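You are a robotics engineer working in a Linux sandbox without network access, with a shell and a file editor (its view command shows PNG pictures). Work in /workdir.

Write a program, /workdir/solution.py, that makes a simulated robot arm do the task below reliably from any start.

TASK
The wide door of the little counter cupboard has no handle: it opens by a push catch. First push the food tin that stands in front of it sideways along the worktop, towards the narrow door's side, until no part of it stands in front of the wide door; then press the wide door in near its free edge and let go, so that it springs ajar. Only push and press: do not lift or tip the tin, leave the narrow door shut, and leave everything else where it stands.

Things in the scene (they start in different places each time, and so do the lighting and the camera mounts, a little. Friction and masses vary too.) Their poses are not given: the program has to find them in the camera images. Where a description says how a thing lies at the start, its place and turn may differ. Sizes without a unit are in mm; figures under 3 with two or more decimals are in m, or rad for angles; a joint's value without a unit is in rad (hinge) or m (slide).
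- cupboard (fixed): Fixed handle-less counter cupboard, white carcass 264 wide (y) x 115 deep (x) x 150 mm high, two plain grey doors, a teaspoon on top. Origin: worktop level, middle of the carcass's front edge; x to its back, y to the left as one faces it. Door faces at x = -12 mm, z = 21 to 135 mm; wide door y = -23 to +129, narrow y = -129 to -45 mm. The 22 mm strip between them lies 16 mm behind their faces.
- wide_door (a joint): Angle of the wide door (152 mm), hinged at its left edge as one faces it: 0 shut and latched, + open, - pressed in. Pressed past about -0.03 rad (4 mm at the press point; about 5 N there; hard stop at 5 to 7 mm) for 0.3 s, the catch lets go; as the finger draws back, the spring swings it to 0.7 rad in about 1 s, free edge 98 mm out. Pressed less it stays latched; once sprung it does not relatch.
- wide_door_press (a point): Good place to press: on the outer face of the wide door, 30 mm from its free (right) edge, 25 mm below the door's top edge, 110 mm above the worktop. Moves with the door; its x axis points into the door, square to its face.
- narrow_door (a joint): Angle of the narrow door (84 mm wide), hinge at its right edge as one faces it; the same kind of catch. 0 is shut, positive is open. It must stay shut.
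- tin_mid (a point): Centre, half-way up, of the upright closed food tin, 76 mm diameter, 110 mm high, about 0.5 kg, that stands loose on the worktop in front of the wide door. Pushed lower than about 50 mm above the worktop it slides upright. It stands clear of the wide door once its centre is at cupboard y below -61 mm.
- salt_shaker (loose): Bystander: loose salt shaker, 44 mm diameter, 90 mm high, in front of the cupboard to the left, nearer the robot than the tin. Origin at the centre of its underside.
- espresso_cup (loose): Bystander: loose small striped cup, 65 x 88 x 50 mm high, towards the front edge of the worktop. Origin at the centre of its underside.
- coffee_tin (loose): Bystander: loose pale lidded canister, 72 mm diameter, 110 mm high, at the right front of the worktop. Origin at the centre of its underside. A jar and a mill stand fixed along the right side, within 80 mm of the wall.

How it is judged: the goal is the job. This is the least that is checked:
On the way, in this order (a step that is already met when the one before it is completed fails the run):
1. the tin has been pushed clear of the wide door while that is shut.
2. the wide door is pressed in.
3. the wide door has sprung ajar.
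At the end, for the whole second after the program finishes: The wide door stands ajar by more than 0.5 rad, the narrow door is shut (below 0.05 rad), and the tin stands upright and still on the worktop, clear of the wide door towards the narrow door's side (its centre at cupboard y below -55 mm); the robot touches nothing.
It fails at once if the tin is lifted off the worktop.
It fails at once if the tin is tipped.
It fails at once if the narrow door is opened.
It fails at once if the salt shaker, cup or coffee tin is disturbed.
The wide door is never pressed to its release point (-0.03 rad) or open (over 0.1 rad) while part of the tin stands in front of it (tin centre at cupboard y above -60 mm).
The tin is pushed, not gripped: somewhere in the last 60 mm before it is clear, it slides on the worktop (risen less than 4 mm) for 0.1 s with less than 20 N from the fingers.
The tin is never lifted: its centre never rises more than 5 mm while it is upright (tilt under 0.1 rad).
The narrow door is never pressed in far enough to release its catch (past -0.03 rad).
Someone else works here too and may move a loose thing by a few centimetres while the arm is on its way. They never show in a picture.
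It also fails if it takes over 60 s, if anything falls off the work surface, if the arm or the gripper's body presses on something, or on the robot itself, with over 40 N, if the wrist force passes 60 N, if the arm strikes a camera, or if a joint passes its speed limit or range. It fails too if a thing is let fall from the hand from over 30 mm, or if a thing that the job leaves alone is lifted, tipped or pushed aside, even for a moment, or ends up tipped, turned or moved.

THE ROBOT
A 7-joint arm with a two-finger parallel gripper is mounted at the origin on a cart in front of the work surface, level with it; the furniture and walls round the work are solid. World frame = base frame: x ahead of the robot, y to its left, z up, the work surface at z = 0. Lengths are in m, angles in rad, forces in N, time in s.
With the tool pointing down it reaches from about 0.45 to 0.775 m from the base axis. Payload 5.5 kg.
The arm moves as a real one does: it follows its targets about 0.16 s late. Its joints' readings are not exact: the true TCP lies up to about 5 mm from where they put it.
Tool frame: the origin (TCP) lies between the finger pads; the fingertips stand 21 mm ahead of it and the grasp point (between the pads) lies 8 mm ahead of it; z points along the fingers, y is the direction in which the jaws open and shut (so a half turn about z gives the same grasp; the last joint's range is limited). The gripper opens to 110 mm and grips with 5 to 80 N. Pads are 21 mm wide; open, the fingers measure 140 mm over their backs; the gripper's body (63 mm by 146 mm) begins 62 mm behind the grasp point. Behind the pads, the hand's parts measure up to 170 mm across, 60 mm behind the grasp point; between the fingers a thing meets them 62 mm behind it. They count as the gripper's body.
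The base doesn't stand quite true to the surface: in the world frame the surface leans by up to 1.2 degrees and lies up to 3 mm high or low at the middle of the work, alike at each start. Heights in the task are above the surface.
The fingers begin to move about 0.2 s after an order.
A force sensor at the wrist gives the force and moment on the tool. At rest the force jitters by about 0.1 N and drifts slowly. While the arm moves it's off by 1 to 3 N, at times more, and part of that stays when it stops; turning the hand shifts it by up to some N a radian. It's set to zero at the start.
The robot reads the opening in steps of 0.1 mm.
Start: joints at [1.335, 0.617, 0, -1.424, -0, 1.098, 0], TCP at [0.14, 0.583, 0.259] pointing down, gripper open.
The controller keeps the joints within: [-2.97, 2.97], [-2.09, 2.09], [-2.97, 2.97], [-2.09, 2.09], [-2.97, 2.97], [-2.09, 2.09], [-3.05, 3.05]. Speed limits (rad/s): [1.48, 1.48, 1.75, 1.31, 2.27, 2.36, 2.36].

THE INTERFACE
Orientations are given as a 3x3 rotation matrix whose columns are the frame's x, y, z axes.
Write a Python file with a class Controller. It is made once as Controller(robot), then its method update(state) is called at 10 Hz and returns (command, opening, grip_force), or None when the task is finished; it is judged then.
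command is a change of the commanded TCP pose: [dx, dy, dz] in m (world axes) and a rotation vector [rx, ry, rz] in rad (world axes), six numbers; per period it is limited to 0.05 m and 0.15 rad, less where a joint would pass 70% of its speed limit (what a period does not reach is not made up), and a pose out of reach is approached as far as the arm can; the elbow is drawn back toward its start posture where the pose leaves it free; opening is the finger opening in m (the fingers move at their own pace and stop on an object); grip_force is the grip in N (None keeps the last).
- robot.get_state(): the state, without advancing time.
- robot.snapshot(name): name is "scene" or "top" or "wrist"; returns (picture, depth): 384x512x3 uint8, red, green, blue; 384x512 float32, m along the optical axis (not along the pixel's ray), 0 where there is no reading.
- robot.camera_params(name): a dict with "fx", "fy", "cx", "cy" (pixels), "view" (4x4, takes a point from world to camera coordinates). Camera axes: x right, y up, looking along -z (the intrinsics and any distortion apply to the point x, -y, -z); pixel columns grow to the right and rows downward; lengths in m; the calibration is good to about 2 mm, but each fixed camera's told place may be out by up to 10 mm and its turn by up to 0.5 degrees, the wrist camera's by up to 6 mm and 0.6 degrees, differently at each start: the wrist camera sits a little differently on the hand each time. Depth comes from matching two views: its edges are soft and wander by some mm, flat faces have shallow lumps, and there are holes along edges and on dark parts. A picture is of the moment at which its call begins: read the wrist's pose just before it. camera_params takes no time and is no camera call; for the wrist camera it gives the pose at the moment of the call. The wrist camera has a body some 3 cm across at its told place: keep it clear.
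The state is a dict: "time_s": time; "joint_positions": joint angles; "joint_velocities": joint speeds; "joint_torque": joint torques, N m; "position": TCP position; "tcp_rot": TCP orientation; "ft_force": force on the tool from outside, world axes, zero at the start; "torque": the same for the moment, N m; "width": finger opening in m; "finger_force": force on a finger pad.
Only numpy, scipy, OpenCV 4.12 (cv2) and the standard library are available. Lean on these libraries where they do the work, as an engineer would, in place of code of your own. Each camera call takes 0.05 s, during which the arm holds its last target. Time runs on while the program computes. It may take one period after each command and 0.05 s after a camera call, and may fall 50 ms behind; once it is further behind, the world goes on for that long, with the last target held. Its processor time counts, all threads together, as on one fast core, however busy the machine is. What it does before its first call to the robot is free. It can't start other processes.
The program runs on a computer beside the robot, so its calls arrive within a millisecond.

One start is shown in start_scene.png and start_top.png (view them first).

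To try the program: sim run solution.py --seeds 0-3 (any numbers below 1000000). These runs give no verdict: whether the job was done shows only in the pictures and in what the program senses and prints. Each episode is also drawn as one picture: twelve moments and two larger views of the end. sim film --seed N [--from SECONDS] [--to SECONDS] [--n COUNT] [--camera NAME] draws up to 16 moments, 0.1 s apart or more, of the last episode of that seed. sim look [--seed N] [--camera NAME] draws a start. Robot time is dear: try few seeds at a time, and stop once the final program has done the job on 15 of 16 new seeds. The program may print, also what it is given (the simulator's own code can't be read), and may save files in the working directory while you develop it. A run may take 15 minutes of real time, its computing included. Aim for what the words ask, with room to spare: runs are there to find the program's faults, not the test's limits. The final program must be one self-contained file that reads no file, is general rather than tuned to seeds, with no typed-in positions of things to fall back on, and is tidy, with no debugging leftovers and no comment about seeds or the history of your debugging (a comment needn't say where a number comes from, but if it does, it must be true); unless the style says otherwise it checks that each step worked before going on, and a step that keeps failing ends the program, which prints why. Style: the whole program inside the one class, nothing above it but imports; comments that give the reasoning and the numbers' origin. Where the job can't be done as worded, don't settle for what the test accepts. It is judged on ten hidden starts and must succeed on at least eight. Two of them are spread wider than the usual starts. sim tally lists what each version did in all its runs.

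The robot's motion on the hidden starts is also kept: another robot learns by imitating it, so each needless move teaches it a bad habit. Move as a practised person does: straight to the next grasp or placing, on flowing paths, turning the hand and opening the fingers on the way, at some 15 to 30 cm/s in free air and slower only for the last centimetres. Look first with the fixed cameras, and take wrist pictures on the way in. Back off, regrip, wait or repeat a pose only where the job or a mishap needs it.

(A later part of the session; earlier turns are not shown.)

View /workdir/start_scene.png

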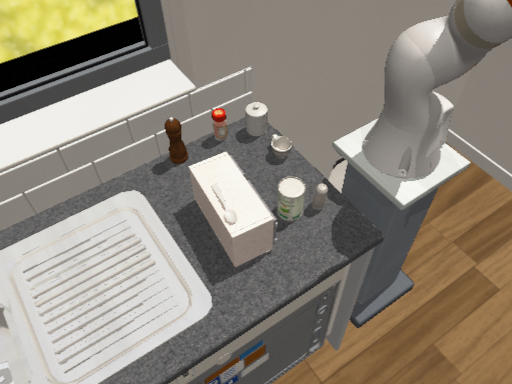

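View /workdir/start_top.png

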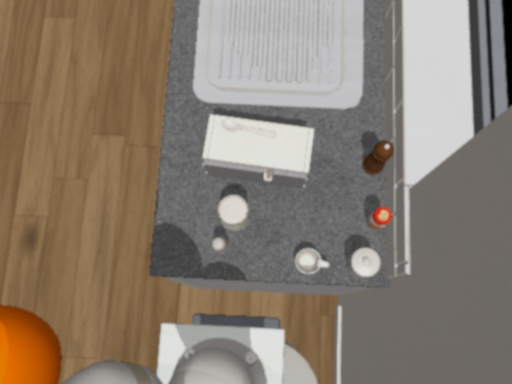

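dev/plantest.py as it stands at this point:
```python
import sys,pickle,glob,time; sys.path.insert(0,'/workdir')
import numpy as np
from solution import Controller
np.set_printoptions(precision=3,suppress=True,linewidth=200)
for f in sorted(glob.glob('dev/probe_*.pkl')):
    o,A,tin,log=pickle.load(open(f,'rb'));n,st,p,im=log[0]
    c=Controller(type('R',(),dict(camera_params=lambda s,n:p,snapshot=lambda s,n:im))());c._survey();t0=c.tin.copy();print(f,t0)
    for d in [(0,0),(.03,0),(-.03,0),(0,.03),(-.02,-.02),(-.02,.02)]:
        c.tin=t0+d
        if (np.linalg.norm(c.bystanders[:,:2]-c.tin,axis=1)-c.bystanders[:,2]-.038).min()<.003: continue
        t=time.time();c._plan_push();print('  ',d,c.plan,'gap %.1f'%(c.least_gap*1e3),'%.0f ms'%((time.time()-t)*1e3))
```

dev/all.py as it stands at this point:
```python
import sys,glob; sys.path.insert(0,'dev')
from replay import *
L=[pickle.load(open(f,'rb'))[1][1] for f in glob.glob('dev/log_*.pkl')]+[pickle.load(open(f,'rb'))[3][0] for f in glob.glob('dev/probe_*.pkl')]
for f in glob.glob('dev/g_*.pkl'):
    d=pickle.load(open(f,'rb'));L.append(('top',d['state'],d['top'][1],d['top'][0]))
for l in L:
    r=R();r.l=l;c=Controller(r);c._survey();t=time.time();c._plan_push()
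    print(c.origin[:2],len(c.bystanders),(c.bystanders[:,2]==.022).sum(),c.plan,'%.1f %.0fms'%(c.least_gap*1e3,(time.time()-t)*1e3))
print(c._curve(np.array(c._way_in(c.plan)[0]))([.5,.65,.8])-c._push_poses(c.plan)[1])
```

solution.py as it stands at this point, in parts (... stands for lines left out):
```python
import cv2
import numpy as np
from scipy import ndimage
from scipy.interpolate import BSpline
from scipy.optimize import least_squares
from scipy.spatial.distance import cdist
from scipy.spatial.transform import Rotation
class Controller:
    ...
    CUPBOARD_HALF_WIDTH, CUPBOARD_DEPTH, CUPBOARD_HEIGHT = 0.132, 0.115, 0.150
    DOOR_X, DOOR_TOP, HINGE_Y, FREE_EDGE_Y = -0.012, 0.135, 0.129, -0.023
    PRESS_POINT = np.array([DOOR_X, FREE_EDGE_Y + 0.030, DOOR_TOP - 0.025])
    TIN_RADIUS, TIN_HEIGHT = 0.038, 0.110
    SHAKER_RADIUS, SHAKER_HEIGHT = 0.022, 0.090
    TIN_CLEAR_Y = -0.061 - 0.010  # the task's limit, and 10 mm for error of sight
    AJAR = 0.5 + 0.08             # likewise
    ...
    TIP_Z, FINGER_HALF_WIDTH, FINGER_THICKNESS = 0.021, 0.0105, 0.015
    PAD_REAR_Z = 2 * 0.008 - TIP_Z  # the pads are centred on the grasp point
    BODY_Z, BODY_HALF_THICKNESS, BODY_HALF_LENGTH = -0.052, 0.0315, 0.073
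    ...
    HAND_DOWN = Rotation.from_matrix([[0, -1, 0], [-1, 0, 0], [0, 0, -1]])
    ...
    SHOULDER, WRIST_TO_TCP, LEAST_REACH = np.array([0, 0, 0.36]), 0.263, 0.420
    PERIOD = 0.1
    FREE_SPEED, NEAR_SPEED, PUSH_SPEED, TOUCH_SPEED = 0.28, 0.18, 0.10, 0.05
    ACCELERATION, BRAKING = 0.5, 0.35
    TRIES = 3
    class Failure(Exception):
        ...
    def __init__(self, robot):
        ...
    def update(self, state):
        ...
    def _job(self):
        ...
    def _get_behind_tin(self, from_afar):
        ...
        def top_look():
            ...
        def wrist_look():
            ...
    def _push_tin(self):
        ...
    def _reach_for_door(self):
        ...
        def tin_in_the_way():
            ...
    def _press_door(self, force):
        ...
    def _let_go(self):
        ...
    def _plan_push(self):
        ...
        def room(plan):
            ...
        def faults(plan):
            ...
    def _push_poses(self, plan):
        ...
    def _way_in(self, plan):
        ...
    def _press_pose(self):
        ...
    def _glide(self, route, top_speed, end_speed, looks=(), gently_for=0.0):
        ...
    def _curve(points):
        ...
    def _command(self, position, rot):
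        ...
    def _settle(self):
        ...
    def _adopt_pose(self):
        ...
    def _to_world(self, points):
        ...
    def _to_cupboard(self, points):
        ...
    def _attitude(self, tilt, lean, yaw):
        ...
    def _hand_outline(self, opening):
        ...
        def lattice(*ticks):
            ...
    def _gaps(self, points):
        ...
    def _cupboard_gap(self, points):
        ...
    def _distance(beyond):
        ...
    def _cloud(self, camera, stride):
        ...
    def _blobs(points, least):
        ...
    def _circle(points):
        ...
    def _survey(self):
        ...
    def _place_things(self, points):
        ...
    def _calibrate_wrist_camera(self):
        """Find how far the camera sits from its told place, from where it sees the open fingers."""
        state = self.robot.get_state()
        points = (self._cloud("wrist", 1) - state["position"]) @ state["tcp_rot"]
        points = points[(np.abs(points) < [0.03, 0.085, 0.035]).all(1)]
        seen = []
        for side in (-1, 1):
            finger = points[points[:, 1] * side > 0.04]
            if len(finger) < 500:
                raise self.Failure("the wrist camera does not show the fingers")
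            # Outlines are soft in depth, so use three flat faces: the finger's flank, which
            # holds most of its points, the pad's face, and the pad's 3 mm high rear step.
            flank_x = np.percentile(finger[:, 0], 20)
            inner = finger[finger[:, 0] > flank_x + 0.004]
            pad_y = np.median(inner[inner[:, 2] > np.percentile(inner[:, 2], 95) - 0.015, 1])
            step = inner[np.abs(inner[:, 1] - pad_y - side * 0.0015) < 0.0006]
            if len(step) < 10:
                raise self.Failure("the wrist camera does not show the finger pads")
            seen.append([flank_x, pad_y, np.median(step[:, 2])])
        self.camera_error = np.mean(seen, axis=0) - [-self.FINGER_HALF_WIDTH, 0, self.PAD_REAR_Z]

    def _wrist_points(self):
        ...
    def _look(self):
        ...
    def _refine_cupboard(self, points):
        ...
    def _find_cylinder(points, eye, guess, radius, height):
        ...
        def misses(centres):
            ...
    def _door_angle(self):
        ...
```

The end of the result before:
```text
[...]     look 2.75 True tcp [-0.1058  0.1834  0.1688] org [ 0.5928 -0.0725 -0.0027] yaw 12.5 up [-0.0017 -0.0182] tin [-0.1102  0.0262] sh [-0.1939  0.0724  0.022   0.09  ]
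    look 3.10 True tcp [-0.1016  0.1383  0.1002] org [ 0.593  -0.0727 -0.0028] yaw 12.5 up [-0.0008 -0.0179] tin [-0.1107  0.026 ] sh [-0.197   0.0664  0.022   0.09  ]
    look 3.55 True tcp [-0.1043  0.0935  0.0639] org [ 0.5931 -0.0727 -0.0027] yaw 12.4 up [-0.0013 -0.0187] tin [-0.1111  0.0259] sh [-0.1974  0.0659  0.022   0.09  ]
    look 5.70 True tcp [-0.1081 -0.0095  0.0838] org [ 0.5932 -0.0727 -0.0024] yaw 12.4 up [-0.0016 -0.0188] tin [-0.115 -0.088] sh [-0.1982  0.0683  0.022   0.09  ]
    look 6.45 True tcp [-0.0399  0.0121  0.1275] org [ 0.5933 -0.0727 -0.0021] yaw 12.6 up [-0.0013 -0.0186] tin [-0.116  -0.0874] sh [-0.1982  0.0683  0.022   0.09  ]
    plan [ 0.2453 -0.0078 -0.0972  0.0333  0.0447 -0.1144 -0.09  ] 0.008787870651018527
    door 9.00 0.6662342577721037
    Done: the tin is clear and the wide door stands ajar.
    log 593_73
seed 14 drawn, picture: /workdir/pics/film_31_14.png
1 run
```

```bash
cd /workdir; OMP_NUM_THREADS=1 python3 dev/plantest.py | grep -E "pkl|0.03, 0\)"; sed -n 40,255p solution.py; awk 'length>120' solution.py
```

```text
dev/probe_546_109.pkl [-0.106 -0.002]
   (0.03, 0) [ 0.308  0.173  0.049  0.038  0.045 -0.078 -0.09 ] gap 6.5 48 ms
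   (-0.03, 0) [ 0.272 -0.008 -0.116  0.034  0.044 -0.126 -0.09 ] gap 8.8 31 ms
dev/probe_558_165.pkl [-0.113  0.015]
   (0.03, 0) [ 0.173  0.093  0.186  0.038  0.046 -0.085 -0.09 ] gap 8.4 41 ms
   (-0.03, 0) [ 0.249  0.04  -0.333  0.026  0.044 -0.152 -0.09 ] gap 8.8 49 ms
dev/probe_559_121.pkl [-0.112  0.051]
   (0.03, 0) [ 0.16   0.107  0.156  0.038  0.045 -0.084 -0.09 ] gap 7.5 28 ms
dev/probe_567_4.pkl [-0.11   0.006]
   (0.03, 0) [ 0.169  0.103  0.234  0.037  0.046 -0.081 -0.09 ] gap 8.1 28 ms
   (-0.03, 0) [ 0.27   0.004 -0.236  0.032  0.044 -0.149 -0.09 ] gap 8.8 24 ms
dev/probe_588_65.pkl [-0.107  0.026]
   (0.03, 0) [ 0.333  0.17   0.049  0.038  0.044 -0.078 -0.088] gap 7.2 27 ms
   (-0.03, 0) [ 0.266 -0.008 -0.162  0.031  0.044 -0.143 -0.09 ] gap 8.8 31 ms
dev/probe_598_50.pkl [-0.108  0.012]
   (0.03, 0) [ 0.161  0.115  0.253  0.037  0.046 -0.078 -0.09 ] gap 7.9 29 ms
   (-0.03, 0) [ 0.213 -0.009 -0.286  0.03   0.044 -0.148 -0.09 ] gap 8.3 23 ms
dev/probe_606_-34.pkl [-0.116  0.052]
   (0.03, 0) [ 0.17   0.091  0.145  0.039  0.046 -0.087 -0.09 ] gap 8.4 34 ms
dev/probe_628_105.pkl [-0.108 -0.001]
   (0.03, 0) [ 0.205  0.156  0.048  0.037  0.045 -0.078 -0.09 ] gap 7.2 38 ms
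   (-0.03, 0) [ 0.271 -0.012 -0.181  0.034  0.044 -0.145 -0.09 ] gap 8.7 32 ms
    # the elbow at its limit, its wrist is 0.412 from the shoulder; keep a little more.
    SHOULDER, WRIST_TO_TCP, LEAST_REACH = np.array([0, 0, 0.36]), 0.263, 0.420

    PERIOD = 0.1
    FREE_SPEED, NEAR_SPEED, PUSH_SPEED, TOUCH_SPEED = 0.28, 0.18, 0.10, 0.05
    ACCELERATION, BRAKING = 0.5, 0.35
    TRIES = 3

    class Failure(Exception):
        """A step cannot be done; the message says why."""

    def __init__(self, robot):
        self.robot = robot
        self.state = None
        self.script = self._job()

    def update(self, state):
        self.state = state
        try:
            return next(self.script, None)
        except self.Failure as why:
            print(f"Stopped: {why}.")
            return None

    # ------------------------------------------------------------------ the job

    def _job(self):
        """The whole job, as a generator of one command a period."""
        self._adopt_pose()
        self.opening = self.state["width"]
        self._calibrate_wrist_camera()
        self._survey()
        self._plan_push()

        pushes = presses = 0
        while True:
            if self.tin[1] > self.TIN_CLEAR_Y:
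                if pushes == self.TRIES:
                    raise self.Failure("the tin still stands in front of the wide door")
                yield from self._get_behind_tin(from_afar=pushes == 0)
                yield from self._push_tin()
                pushes += 1
            if not (yield from self._reach_for_door()):
                yield from self._settle()
                continue
            # The catch needs about 5 N and the force sensor can be 3 N off; a
            # press that did not release it is followed by a firmer one.
            yield from self._press_door(force=9.0 + 4.0 * presses)
            presses += 1
            if (yield from self._let_go()):
                print("Done: the tin is clear and the wide door stands ajar.")
                return
            if presses == self.TRIES:
                raise self.Failure("the wide door did not spring ajar")

    def _get_behind_tin(self, from_afar):
        """Swoop down to just behind the tin, looking on the way in case things were moved."""
        def top_look():
            self._place_things(self._to_cupboard(self._cloud("top", 1)))
            self._plan_push()

        def wrist_look():
            self._look()
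            self._plan_push()

        if from_afar:
            # The arm hides nothing from the top camera until the last 0.15 m or so.
            yield from self._glide(lambda: self._way_in(self.plan), self.FREE_SPEED, self.TOUCH_SPEED,
                                   looks=[(0.22, top_look), (0.11, wrist_look), (0.04, wrist_look)])
        for _ in range(self.TRIES):
            wrist_look()
            way, rot = self._way_in(self.plan)
            across, along, height = Rotation.from_euler("z", self.plan[2]).apply(
                self._to_cupboard(self.state["position"]) - way[-1], inverse=True)
            # The notch takes up far more than 6 mm sideways. The hand may still be
            # some way behind its target, as the arm follows late.
            if self.tin_seen and abs(across) < 0.006 and abs(height) < 0.005 and abs(along) < 0.03:
                if self.least_gap < 0:
                    raise self.Failure("there is no room to push the tin past its neighbours")
                return
            yield from self._settle()
            here = self._to_cupboard(self.target)
            # From higher up, keep that height until behind the tin.
            detour = [np.r_[way[-2][:2], max(here[2], way[-2][2])], *way[-2:]]
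            yield from self._glide(lambda: (detour, rot), self.NEAR_SPEED, 0.0)
            yield from self._settle()
        raise self.Failure("the fingers could not be lined up behind the tin")

    def _push_tin(self):
        rot, _, end = self._push_poses(self.plan)
        # Slowly until the fingers have met the tin, so as not to knock it.
        yield from self._glide(lambda: ([end], rot), self.PUSH_SPEED, 0.0, gently_for=0.02)
        self.tin, self.tin_seen = self.plan[-2:].copy(), False

    def _reach_for_door(self):
        """Go to just short of the press point; False if the tin turns out not to be clear."""
        rot, touch = self._press_pose()
        here = self._to_cupboard(self.target)
        way = [touch - [0.045, 0, 0], touch - [0.004, 0, 0]]
        if here[2] < touch[2]:
            # Off the tin first, and up before forward: the hand's body has to pass
            # over the cupboard's top.
            way = [here + [0, 0.035, 0.01], np.r_[here[0], touch[1:]], *way]

        def tin_in_the_way():
            self._look()
            self.opening = 0.0  # by now the fingers are off the tin and may shut
            return self.tin[1] > self.TIN_CLEAR_Y

        yield from self._glide(lambda: (way, rot), self.NEAR_SPEED, 0.02, looks=[(0.09, tin_in_the_way)])
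        if self.tin[1] > self.TIN_CLEAR_Y or tin_in_the_way():
            return False
        if not self.tin_seen:
            raise self.Failure("the tin is not to be seen where it was pushed")
        return True

    def _press_door(self, force):
        """Feel the door in against its stop and hold it there."""
        _, touch = self._press_pose()
        inward = self.axes[:, 0]
        idle, held = self.state["ft_force"], 0
        for _ in range(40):
            depth = (self._to_cupboard(self.state["position"]) - touch)[0]
            if depth < -0.002:
                idle = self.state["ft_force"]
            felt = (idle - self.state["ft_force"]) @ inward
            held += felt > force - 2.0
            # The catch needs 0.3 s; the stop is 7 mm in at most.
            if held == 5 or depth > 0.012:
                break
            # Against the stop the arm gives about 1 mm for 8 N; so this gain takes
            # up the missing force in about the time the arm needs to follow.
            step = np.clip(0.00015 * (force - felt), -0.001, 0.0015)
            yield self._command(self.target + step * inward, self.target_rot)
        self.speed = 0.0

    def _let_go(self):
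        """Draw back and up out of the door's swing; True if it is ajar, False if still shut."""
        rot, touch = self._press_pose()
        way = [touch + [-0.04, 0, 0], touch + [-0.06, 0, 0.055]]
        yield from self._glide(lambda: (way, rot), self.NEAR_SPEED, 0.0)
        for _ in range(10):  # the swing takes about 1 s
            yield self._command(self.target, self.target_rot)
            angle = self._door_angle()
            if angle > self.AJAR:
                return True
        if not angle < 0.1:
            raise self.Failure("the wide door is seen neither shut nor ajar")
        return False

    # ----------------------------------------------------------------- planning

    def _plan_push(self):
        """Choose how to hold the hand and where to leave the tin, keeping all gaps wide.

        The fingers are short: pushing below the 50 mm at which the tin may tip, the
        hand's body passes only just over the tin's lid and the shaker, and close to
        the door. Tilting helps with the lid but brings the body down to the shaker.
        """
        # Tilt, lean, yaw, opening, height of the push, the tin's last x and y:
        # what is wanted, how far below and above that it may be, and how readily.
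        wanted = np.array([0.24, 0.0, 0.0, 0.040, 0.043, self.tin[0], -0.090])
        below = np.array([0.12, 0.30, 0.40, 0.014, 0.005, 0.035, 0.005])
        above = np.array([0.25, 0.30, 0.40, 0.004, 0.003, 0.035, 0.010])
        give = np.array([0.15, 0.12, 0.15, 0.008, 0.004, 0.015, 0.008])
        angles = np.linspace(0, 2 * np.pi, 16, endpoint=False)
        rim = self.TIN_RADIUS * np.c_[np.cos(angles), np.sin(angles), np.zeros(16)]

        def room(plan):
            """Gaps from hand and tin to their neighbours, over the lid, and reach to spare."""
            rot, start, end = self._push_poses(plan)
            swoop = self._curve(np.array(self._way_in(plan)[0]))([0.5, 0.65, 0.8])
            path = np.vstack([swoop, np.linspace(start, end, 8)])
            hand = path[:, None] + rot.apply(self._hand_outline(plan[3]))
            tin = np.c_[np.linspace(self.tin, plan[-2:], 6)[1:], np.zeros(5)][:, None] + rim
            lid = rot.apply(rim + [*self.tin, self.TIN_HEIGHT] - start, inverse=True)
            wrists = self._to_world(path - rot.apply([0, 0, self.WRIST_TO_TCP]))
            return (np.r_[self._gaps(hand), self._gaps(tin)], lid[:, 2].min() - self.BODY_Z,
                    np.linalg.norm(wrists - self.SHOULDER, axis=1).min() - self.LEAST_REACH)

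        def faults(plan):
            gaps, over_lid, spare_reach = room(plan)
            short = np.r_[0.016 - gaps, 2 * (0.009 - over_lid), 0.006 - spare_reach]
            # The notch holds the tin only while it faces roughly the way it moves.
            skew = plan[2] - np.arctan2(plan[-2] - self.tin[0], self.tin[1] - plan[-1])
            return np.r_[(plan - wanted) / give, skew / 0.2, np.maximum(short, 0) / 0.003]

        self.plan = least_squares(faults, wanted, bounds=(wanted - below, wanted + above),
                                  x_scale=give, ftol=1e-3, max_nfev=8).x
        gaps, over_lid, _ = room(self.plan)
        self.least_gap = min(gaps.min(), over_lid)
        self.opening = self.plan[3]

    def _push_poses(self, plan):
        """The hand's attitude, and its TCP at the first and the last touch of the tin."""
        tilt, lean, yaw, opening, height = plan[:5]
        rot = self._attitude(tilt, lean, yaw)
        # The fingertips' leading inner corners span a chord of the tin.
        chord = np.sqrt(self.TIN_RADIUS ** 2 - (opening / 2) ** 2)
        offset = (np.array([-chord * np.sin(yaw), chord * np.cos(yaw), height])
                  - rot.apply([self.FINGER_HALF_WIDTH, 0, self.TIP_Z]))
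        return rot, np.r_[self.tin, 0] + offset, np.r_[plan[-2:], 0] + offset

    def _way_in(self, plan):
        """A route that is in line with the push while the fingers are still above the shaker."""
        rot, start, _ = self._push_poses(plan)
        back, up = np.array([-np.sin(plan[2]), np.cos(plan[2]), 0]), np.array([0, 0, 1])
        steps = [(0.17, 0.21), (0.08, 0.11), (0.055, 0), (0.012, 0)]
        return [start + behind * back + over * up for behind, over in steps], rot

    def _press_pose(self):
        """The hand's attitude, and its TCP when the shut fingers just touch the door."""
        # Leaning back, only the fingertip meets the door and the finger's shank
        # stays off the carcass above it. The tilt stays as it was for the push.
        rot = self._attitude(self.plan[0], 0.15, 0.0)
        return rot, self.PRESS_POINT - rot.apply([0, -self.FINGER_THICKNESS, self.TIP_Z])
```

```bash
cd /workdir; python3 - <<'E'
s=open('solution.py').read()
def rep(a,b):
    global s
    assert s.count(a)==1,a
    s=s.replace(a,b)
rep("# The arm hides nothing from the top camera until the last 0.15 m or so.","# The top camera still sees past the arm to the tin and its neighbours at\n            # 0.22 m from the end; nearer in, the wrist camera has the better view.")
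rep('''            self.opening = 0.0  # by now the fingers are off the tin and may shut
            return self.tin[1] > self.TIN_CLEAR_Y
''','''            if self.tin[1] > self.TIN_CLEAR_Y:
                return True
            self.opening = 0.0  # by now the fingers are off the tin and may shut
            return False
''')
rep('''            # Against the stop the arm gives about 1 mm for 8 N; so this gain takes
            # up the missing force in about the time the arm needs to follow.
''','''            # The arm is stiff and follows late, so creep at about 1 mm a period while
            # the door yields, and ease off as the force builds against the stop.
''')
rep('''            swoop = self._curve(np.array(self._way_in(plan)[0]))([0.5, 0.65, 0.8])
            path = np.vstack([swoop, np.linspace(start, end, 8)])
''','''            way = np.array(self._way_in(plan)[0])
            path = np.vstack([self._curve(way)([0.5, 0.8]), way[-2], np.linspace(start, end, 8)])
''')
rep('''            if len(step) < 10:
                raise self.Failure("the wrist camera does not show the finger pads")
            seen.append([flank_x, pad_y, np.median(step[:, 2])])
        self.camera_error = np.mean(seen, axis=0) - [-self.FINGER_HALF_WIDTH, 0, self.PAD_REAR_Z]
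''','''            # The pads are dark, so holes in the depth may hide one of the two steps.
            seen.append([flank_x, pad_y, np.median(step[:, 2]) if len(step) >= 10 else np.nan])
        if np.isnan(seen).all(0).any():
            raise self.Failure("the wrist camera does not show the finger pads")
        self.camera_error = np.nanmean(seen, axis=0) - [-self.FINGER_HALF_WIDTH, 0, self.PAD_REAR_Z]
''')
open('solution.py','w').write(s)
E
OMP_NUM_THREADS=1 python3 dev/all.py | head -28 | awk '{print $(NF-1)}' | sort | uniq -c; sim run solution.py --seeds 100-107
```

```text
      2 8.6
     25 8.7
      1 8.8
seed 100: ran (10.55 s)
  peaks (forces smoothed over 0.04 s; joint_speed as a share of its limit): {'wrist_N': 19.0, 'joint_speed': 0.3}
  printed:
    Done: the tin is clear and the wide door stands ajar.
seed 101: ran (10.55 s)
  peaks (forces smoothed over 0.04 s; joint_speed as a share of its limit): {'wrist_N': 19.82, 'joint_speed': 0.32}
  printed:
    Done: the tin is clear and the wide door stands ajar.
seed 102: ran (10.35 s)
  peaks (forces smoothed over 0.04 s; joint_speed as a share of its limit): {'wrist_N': 20.33, 'joint_speed': 0.3}
  printed:
    Done: the tin is clear and the wide door stands ajar.
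seed 103: ran (10.15 s)
  peaks (forces smoothed over 0.04 s; joint_speed as a share of its limit): {'wrist_N': 21.25, 'joint_speed': 0.45}
  printed:
    Done: the tin is clear and the wide door stands ajar.
seed 104: ran (10.25 s)
  peaks (forces smoothed over 0.04 s; joint_speed as a share of its limit): {'wrist_N': 18.35, 'joint_speed': 0.28}
  printed:
    Done: the tin is clear and the wide door stands ajar.
seed 105: ran (10.05 s)
  peaks (forces smoothed over 0.04 s; joint_speed as a share of its limit): {'wrist_N': 17.98, 'joint_speed': 0.32}
  printed:
    Done: the tin is clear and the wide door stands ajar.
seed 106: ran (10.15 s)
  peaks (forces smoothed over 0.04 s; joint_speed as a share of its limit): {'wrist_N': 20.05, 'joint_speed': 0.33}
  printed:
    Done: the tin is clear and the wide door stands ajar.
seed 107: ran (10.55 s)
  peaks (forces smoothed over 0.04 s; joint_speed as a share of its limit): {'wrist_N': 20.52, 'joint_speed': 0.41}
  printed:
    Done: the tin is clear and the wide door stands ajar.
seed 100 drawn, picture: /workdir/pics/film_39_100.png
seed 101 drawn, picture: /workdir/pics/film_39_101.png
seed 102 drawn, picture: /workdir/pics/film_39_102.png
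seed 103 drawn, picture: /workdir/pics/film_39_103.png
seed 104 drawn, picture: /workdir/pics/film_39_104.png
seed 105 drawn, picture: /workdir/pics/film_39_105.png
seed 106 drawn, picture: /workdir/pics/film_39_106.png
seed 107 drawn, picture: /workdir/pics/film_39_107.png
8 run
```

View /workdir/pics/film_39_103.png

```bash
cd /workdir; sim film --seed 103 --n 2 --camera scene; sim film --seed 107 --from 2.9 --to 9.2 --n 16 --camera wrist; python3 -c "
import cv2,glob,os
for f in sorted(glob.glob('pics/*'),key=os.path.getmtime)[-2:]: print(f,cv2.imread(f).shape)"
```

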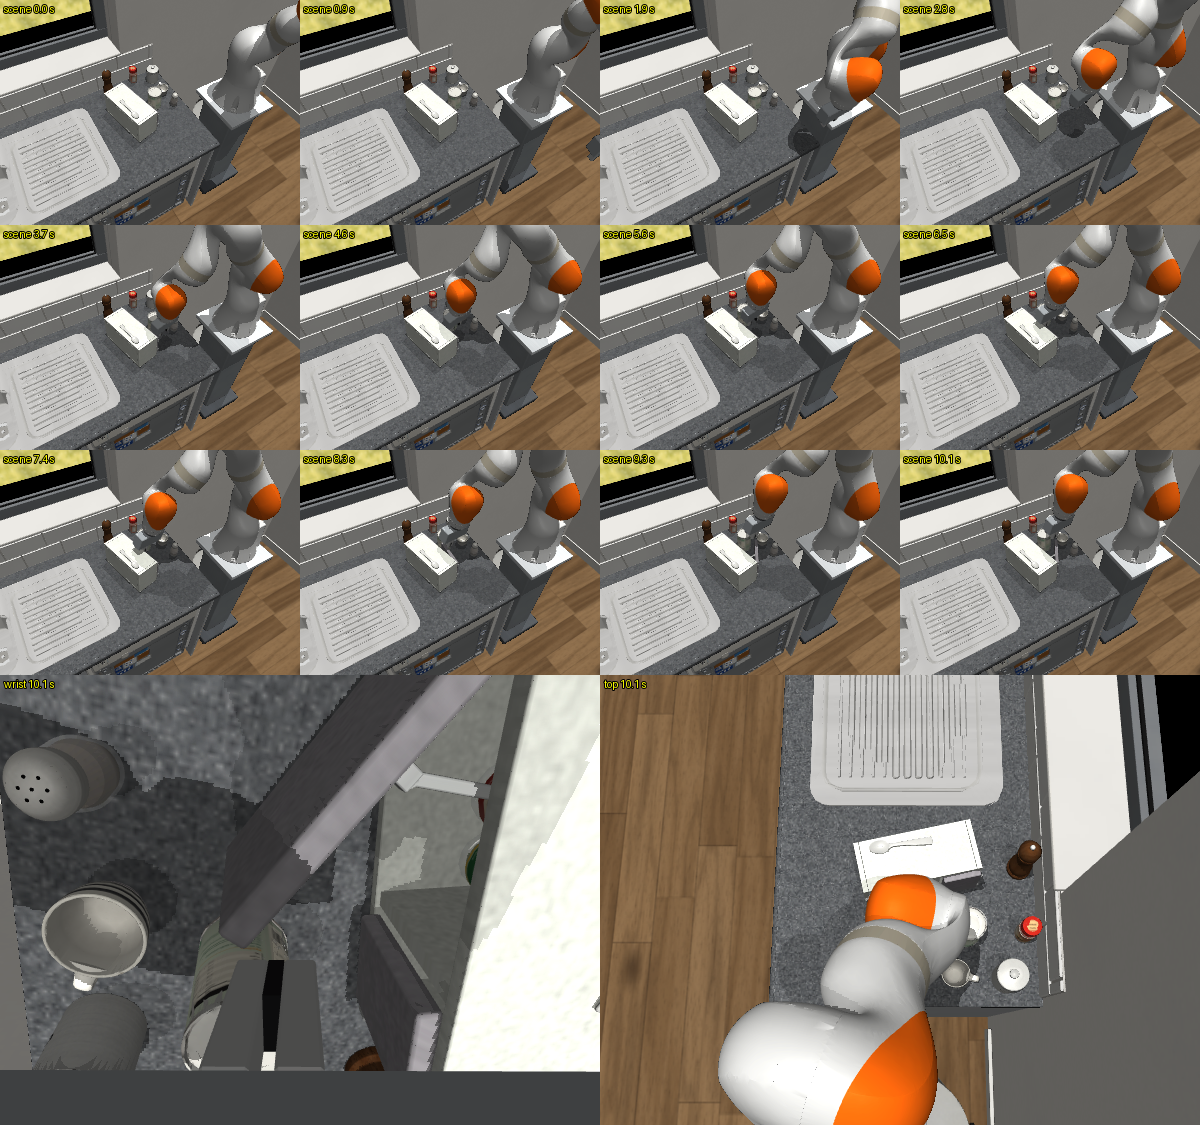

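```text
picture: /workdir/pics/part_0_103.png
picture: /workdir/pics/part_1_107.png
pics/part_0_103.png (450, 1200, 3)
pics/part_1_107.png (900, 1200, 3)
```

View /workdir/pics/part_1_107.png

```bash
cd /workdir; sim run solution.py --seeds 108-115 | grep -v drawn
for s in $(seq 100 115); do sim film --seed $s --n 2 --camera scene; done > dev/parts.txt
python3 - <<'E'
import cv2,numpy as np,glob
T=[];W=[]
for l in open('dev/parts.txt'):
    f=l.split()[-1];im=cv2.imread(f);a,b=im[110:300,220:420],im[110:300,820:1020]
    s=f.split('_')[-1][:-4]
    T.append(cv2.putText(np.hstack([a,b,np.clip(cv2.absdiff(a,b)*3.,0,255).astype(np.uint8)]),s,(3,15),0,.5,(0,0,255),2))
    e=cv2.imread(glob.glob('pics/film_*_%s.png'%s)[0])[675:,:600]
    W.append(cv2.putText(cv2.resize(e,(400,300)),s,(3,35),0,.7,(0,0,255),2))
cv2.imwrite('dev/a.png',np.vstack([np.hstack(T[i:i+2]) for i in range(0,16,2)]))
cv2.imwrite('dev/b.png',np.vstack([np.hstack(W[i:i+4]) for i in range(0,16,4)]))
E
```

View /workdir/dev/a.png

View /workdir/dev/b.png

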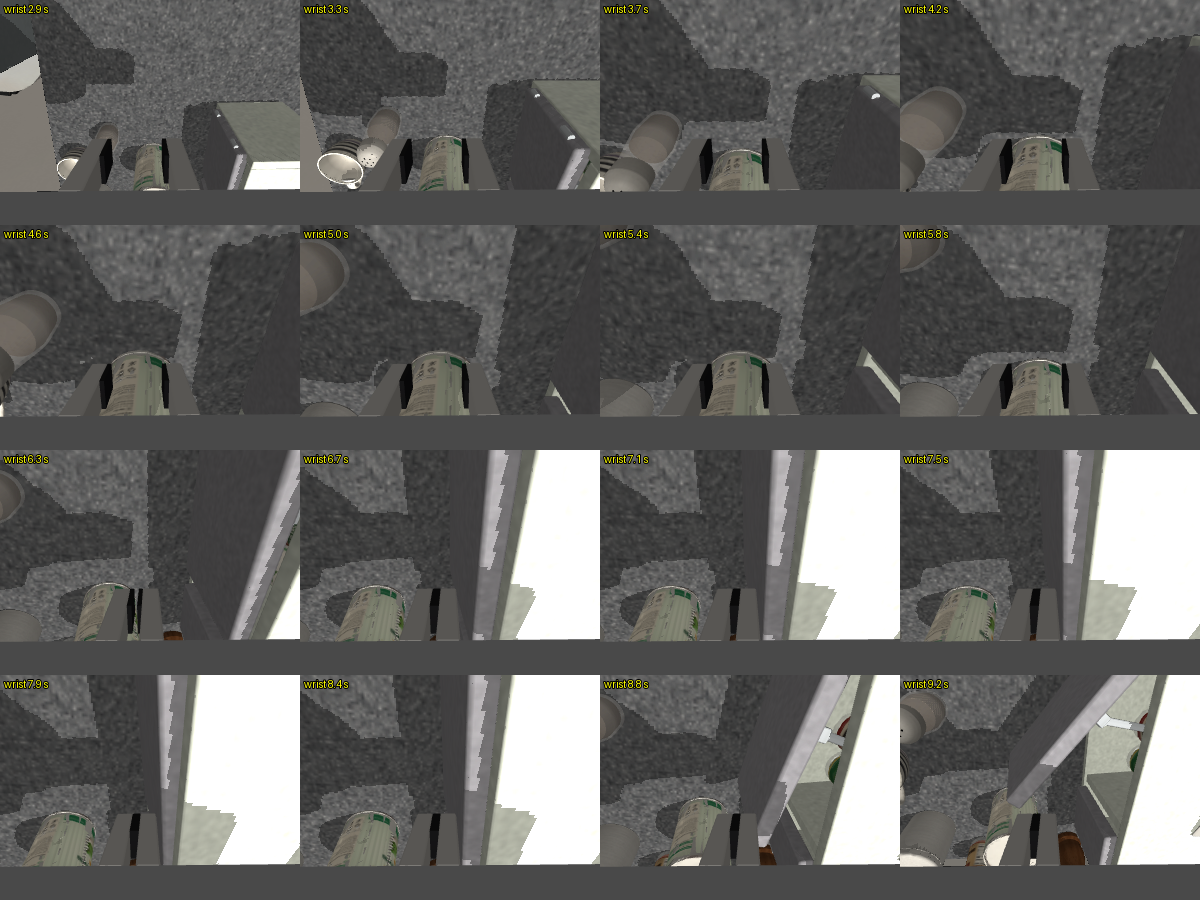

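```text
seed 108: ran (9.85 s)
  peaks (forces smoothed over 0.04 s; joint_speed as a share of its limit): {'wrist_N': 19.63, 'joint_speed': 0.28}
  printed:
    Done: the tin is clear and the wide door stands ajar.
seed 109: ran (10.35 s)
  peaks (forces smoothed over 0.04 s; joint_speed as a share of its limit): {'wrist_N': 18.46, 'joint_speed': 0.34}
  printed:
    Done: the tin is clear and the wide door stands ajar.
seed 110: ran (10.45 s)
  peaks (forces smoothed over 0.04 s; joint_speed as a share of its limit): {'wrist_N': 20.23, 'joint_speed': 0.33}
  printed:
    Done: the tin is clear and the wide door stands ajar.
seed 111: ran (10.15 s)
  peaks (forces smoothed over 0.04 s; joint_speed as a share of its limit): {'wrist_N': 21.02, 'joint_speed': 0.34}
  printed:
    Done: the tin is clear and the wide door stands ajar.
seed 112: ran (10.25 s)
  peaks (forces smoothed over 0.04 s; joint_speed as a share of its limit): {'wrist_N': 19.04, 'joint_speed': 0.28}
  printed:
    Done: the tin is clear and the wide door stands ajar.
seed 113: ran (10.6 s, 0.05 s of it while the program computed)
  peaks (forces smoothed over 0.04 s; joint_speed as a share of its limit): {'wrist_N': 20.32, 'joint_speed': 0.39}
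  printed:
    Done: the tin is clear and the wide door stands ajar.
seed 114: ran (10.75 s)
  peaks (forces smoothed over 0.04 s; joint_speed as a share of its limit): {'wrist_N': 20.19, 'joint_speed': 0.4}
  printed:
    Done: the tin is clear and the wide door stands ajar.
seed 115: ran (10.45 s)
  peaks (forces smoothed over 0.04 s; joint_speed as a share of its limit): {'wrist_N': 20.59, 'joint_speed': 0.4}
  printed:
    Done: the tin is clear and the wide door stands ajar.
8 run
```

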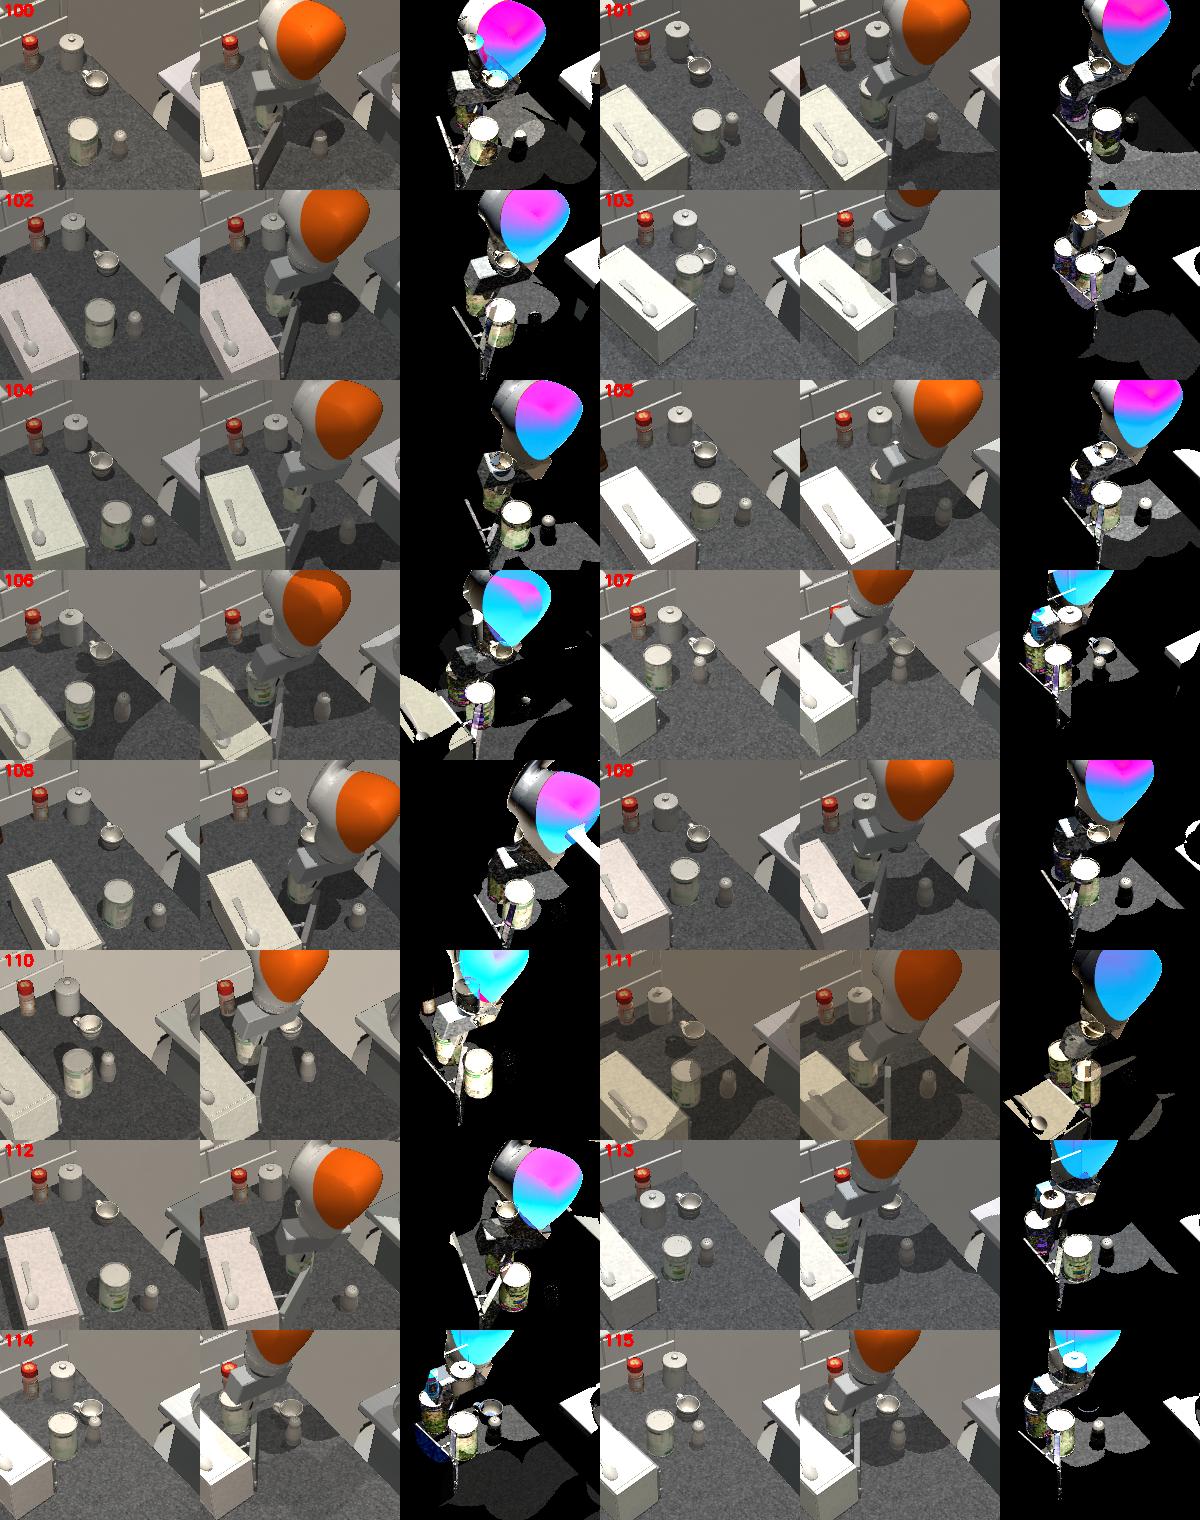

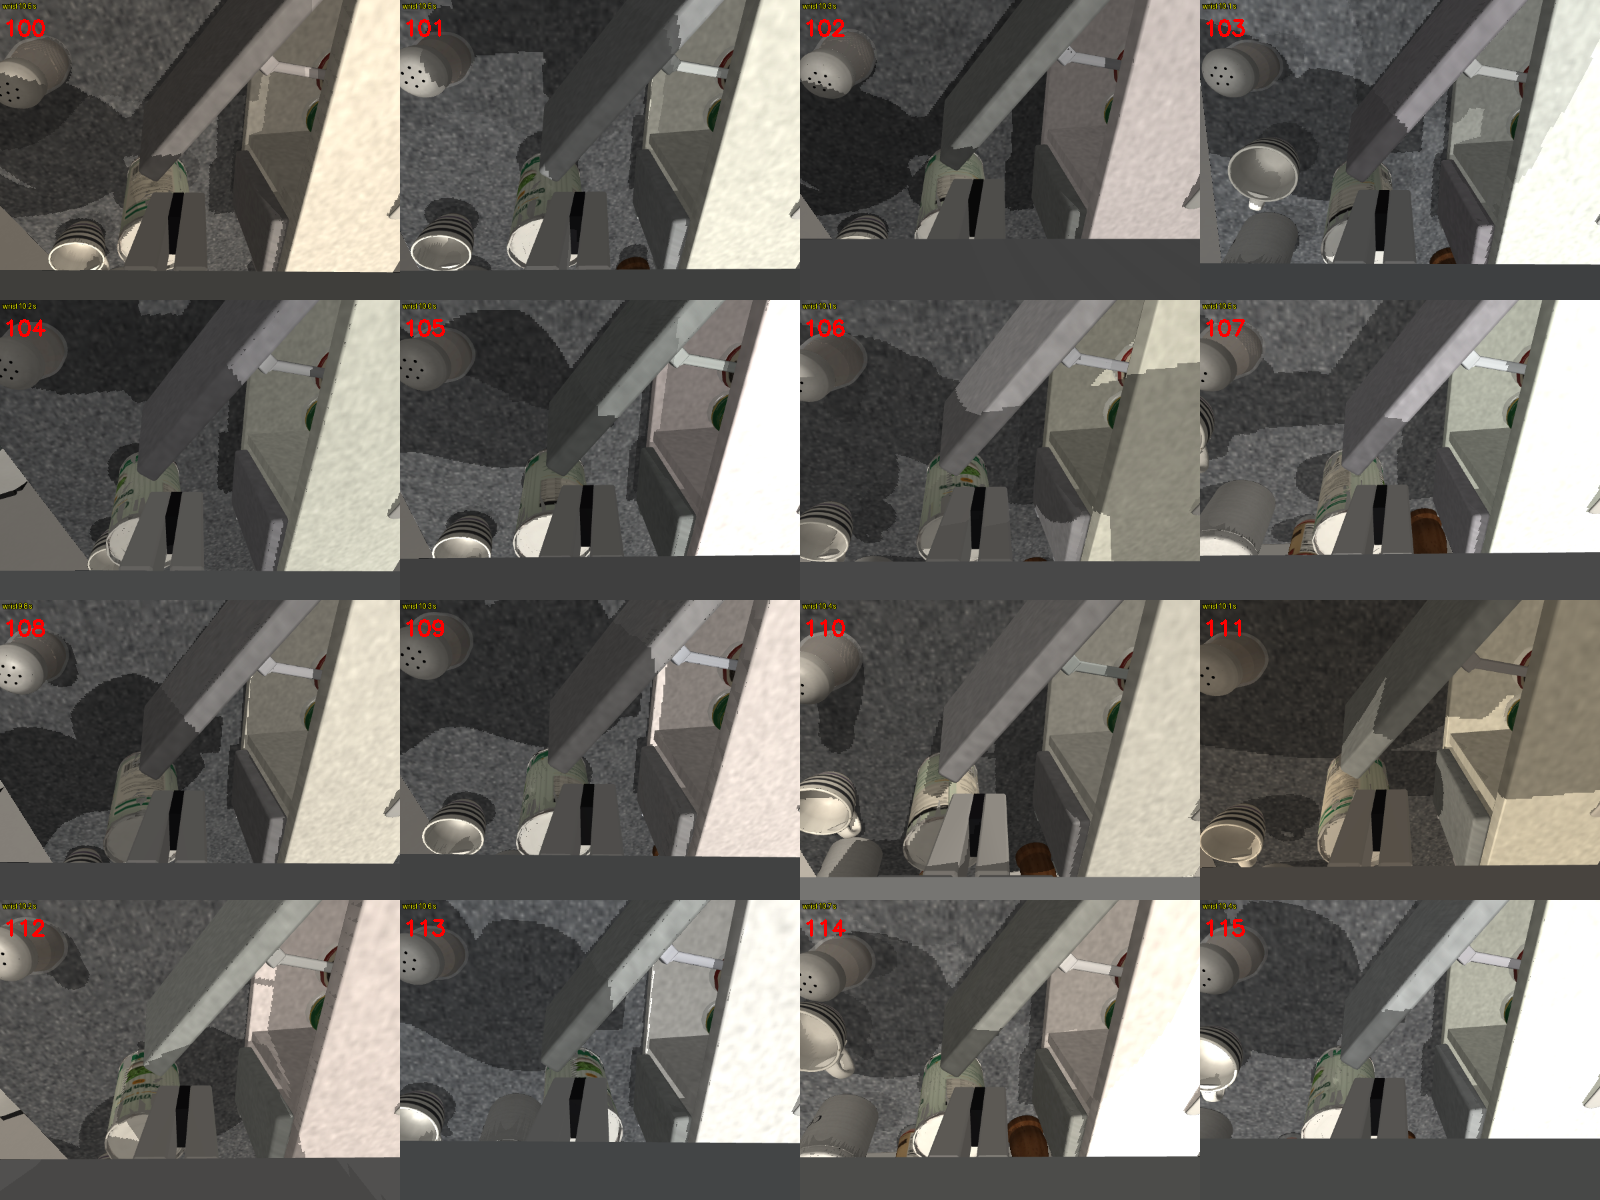

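```bash
cd /workdir; sim film --seed 113 --n 2 --camera top; sim film --seed 113 --from 3.6 --to 6.6 --n 8 --camera wrist;  sim film --seed 113 --from 3.6 --to 6.6 --n 8 --camera top; python3 - <<'E'
import cv2,glob,os,numpy as np
f=sorted(glob.glob('pics/part_*_113.png'),key=os.path.getmtime)[-3:]
im=cv2.imread(f[0]);a,b=im[150:350,280:480],im[150:350,880:1080]
top=cv2.resize(np.hstack([a,b,np.clip(cv2.absdiff(a,b)*3.,0,255).astype(np.uint8)]),None,fx=2,fy=2,interpolation=cv2.INTER_CUBIC)
cv2.imwrite('dev/a.png',np.vstack([top,cv2.imread(f[1]),cv2.imread(f[2])]))
E
sim tally
```

View /workdir/dev/a.png

```text
picture: /workdir/pics/part_18_113.png
picture: /workdir/pics/part_19_113.png
picture: /workdir/pics/part_20_113.png
version 1, dev/grab.py: 6 runs, on seeds 0-5; peak wrist force 0 N, highest fall 0 mm, largest shift of a thing to be left alone 0 mm
version 2, dev/logged.py: 1 runs, on seeds 0; peak wrist force 17 N, highest fall 0 mm, largest shift of a thing to be left alone 0 mm
version 3, dev/probe.py: 8 runs, on seeds 10-17; peak wrist force 2 N, highest fall 0 mm, largest shift of a thing to be left alone 0 mm
version 4, dev/logged.py: 4 runs, on seeds 11-14; peak wrist force 20 N, highest fall 0 mm, largest shift of a thing to be left alone 0 mm
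version 5, dev/logged.py: 6 runs, on seeds 20-25; peak wrist force 21 N, highest fall 0 mm, largest shift of a thing to be left alone 0 mm
version 6, dev/faked.py: 1 runs, on seeds 30; peak wrist force 3 N, highest fall 0 mm, largest shift of a thing to be left alone 0 mm
version 7, dev/faked.py: 1 runs, on seeds 31; peak wrist force 20 N, highest fall 0 mm, largest shift of a thing to be left alone 0 mm
version 8, dev/faked.py: 1 runs, on seeds 32; peak wrist force 18 N, highest fall 0 mm, largest shift of a thing to be left alone 0 mm
version 9, dev/faked.py: 1 runs, on seeds 30; peak wrist force 30 N, highest fall 0 mm, largest shift of a thing to be left alone 0 mm
version 10, dev/faked.py: 1 runs, on seeds 16; peak wrist force 20 N, highest fall 0 mm, largest shift of a thing to be left alone 0 mm
version 11, dev/faked.py: 1 runs, on seeds 14; peak wrist force 20 N, highest fall 0 mm, largest shift of a thing to be left alone 0 mm
version 12, solution.py as it stands: 16 runs, on seeds 100-115; peak wrist force 21 N, highest fall 0 mm, largest shift of a thing to be left alone 0 mm
```

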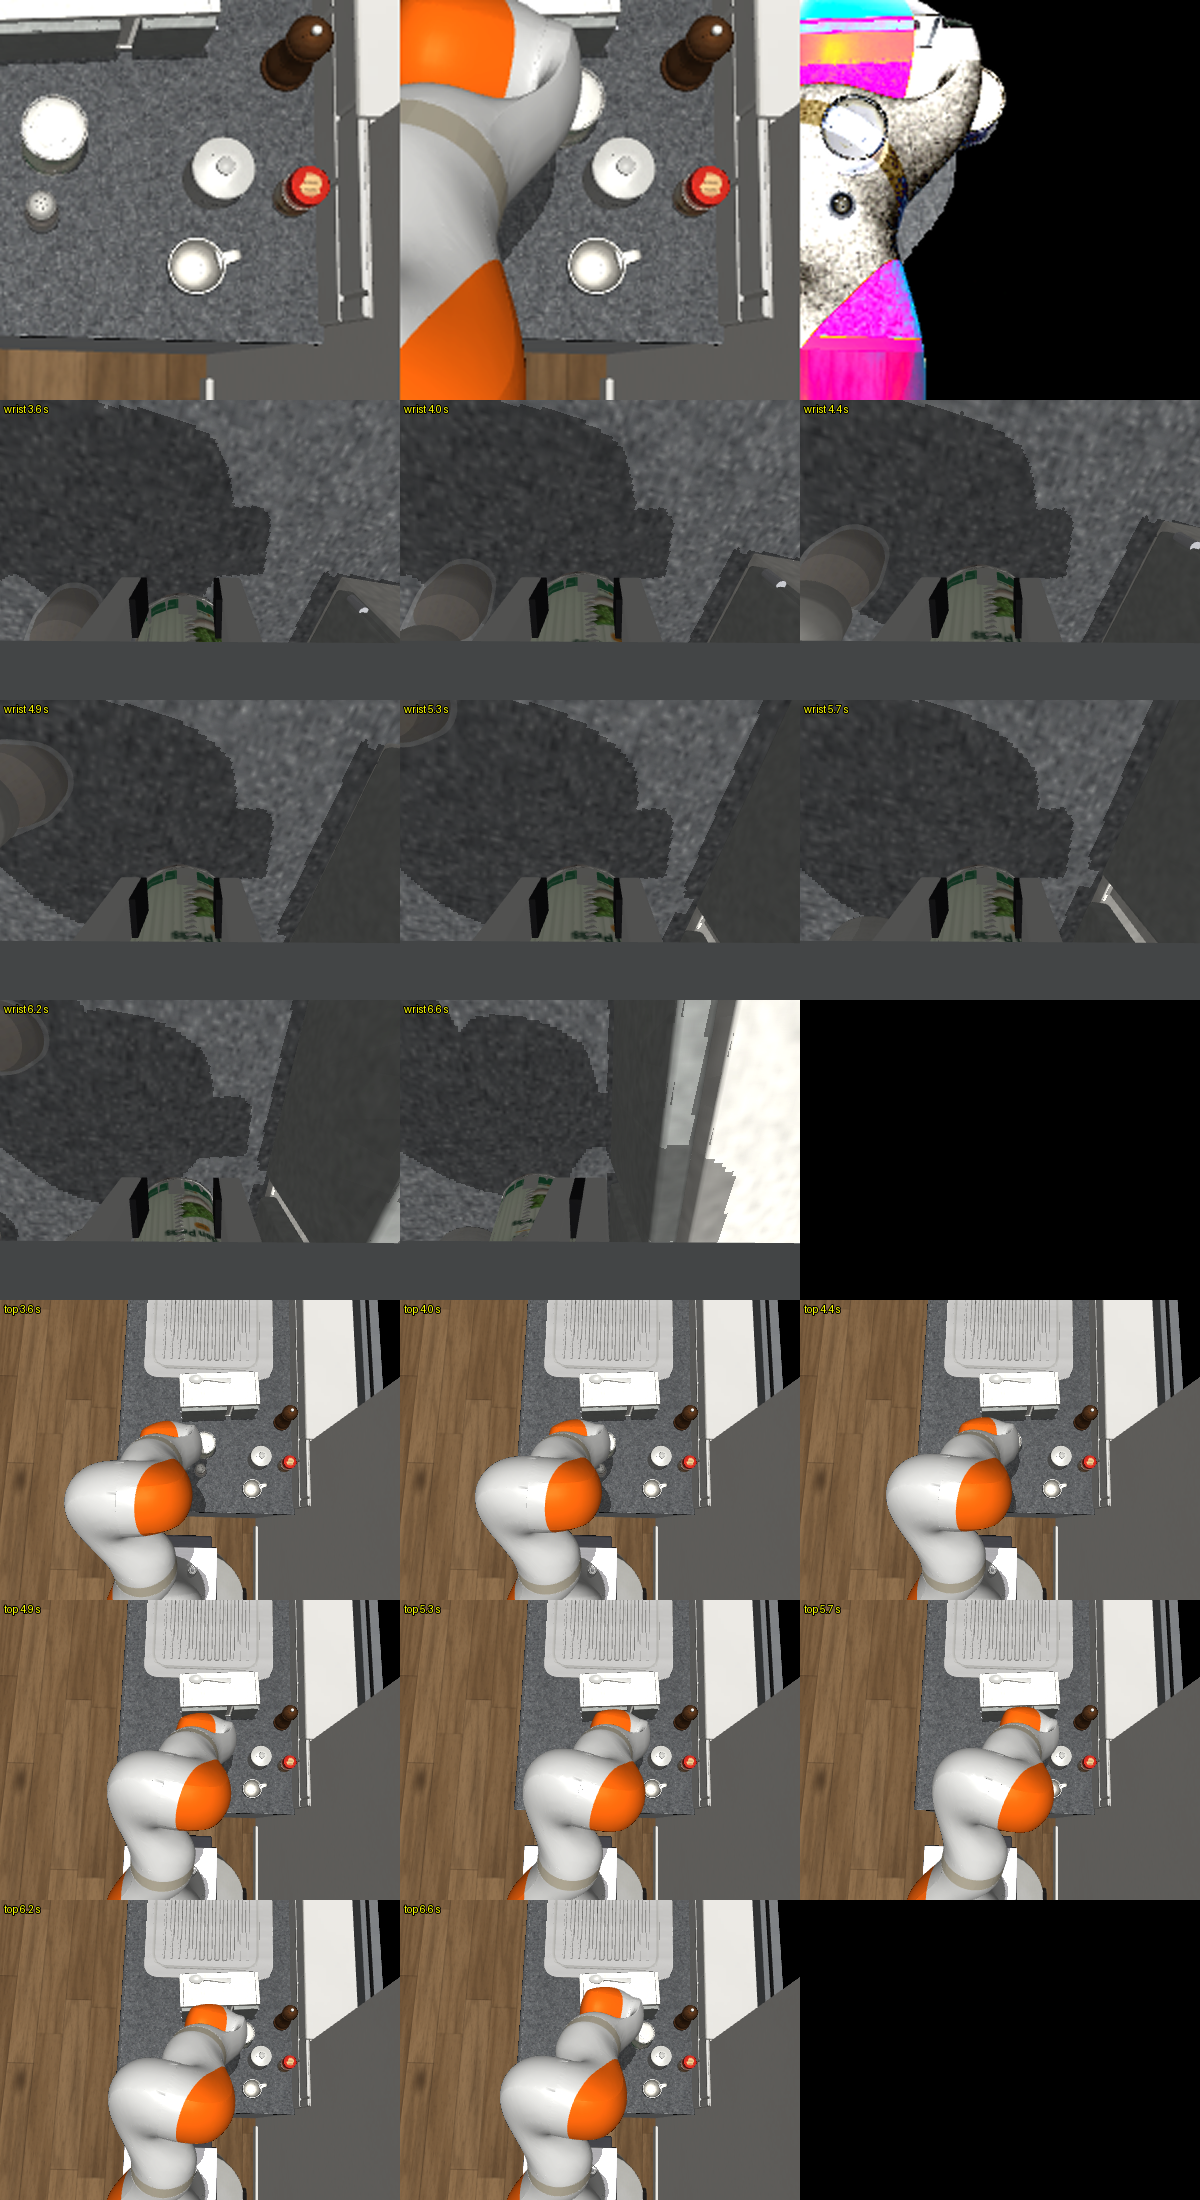

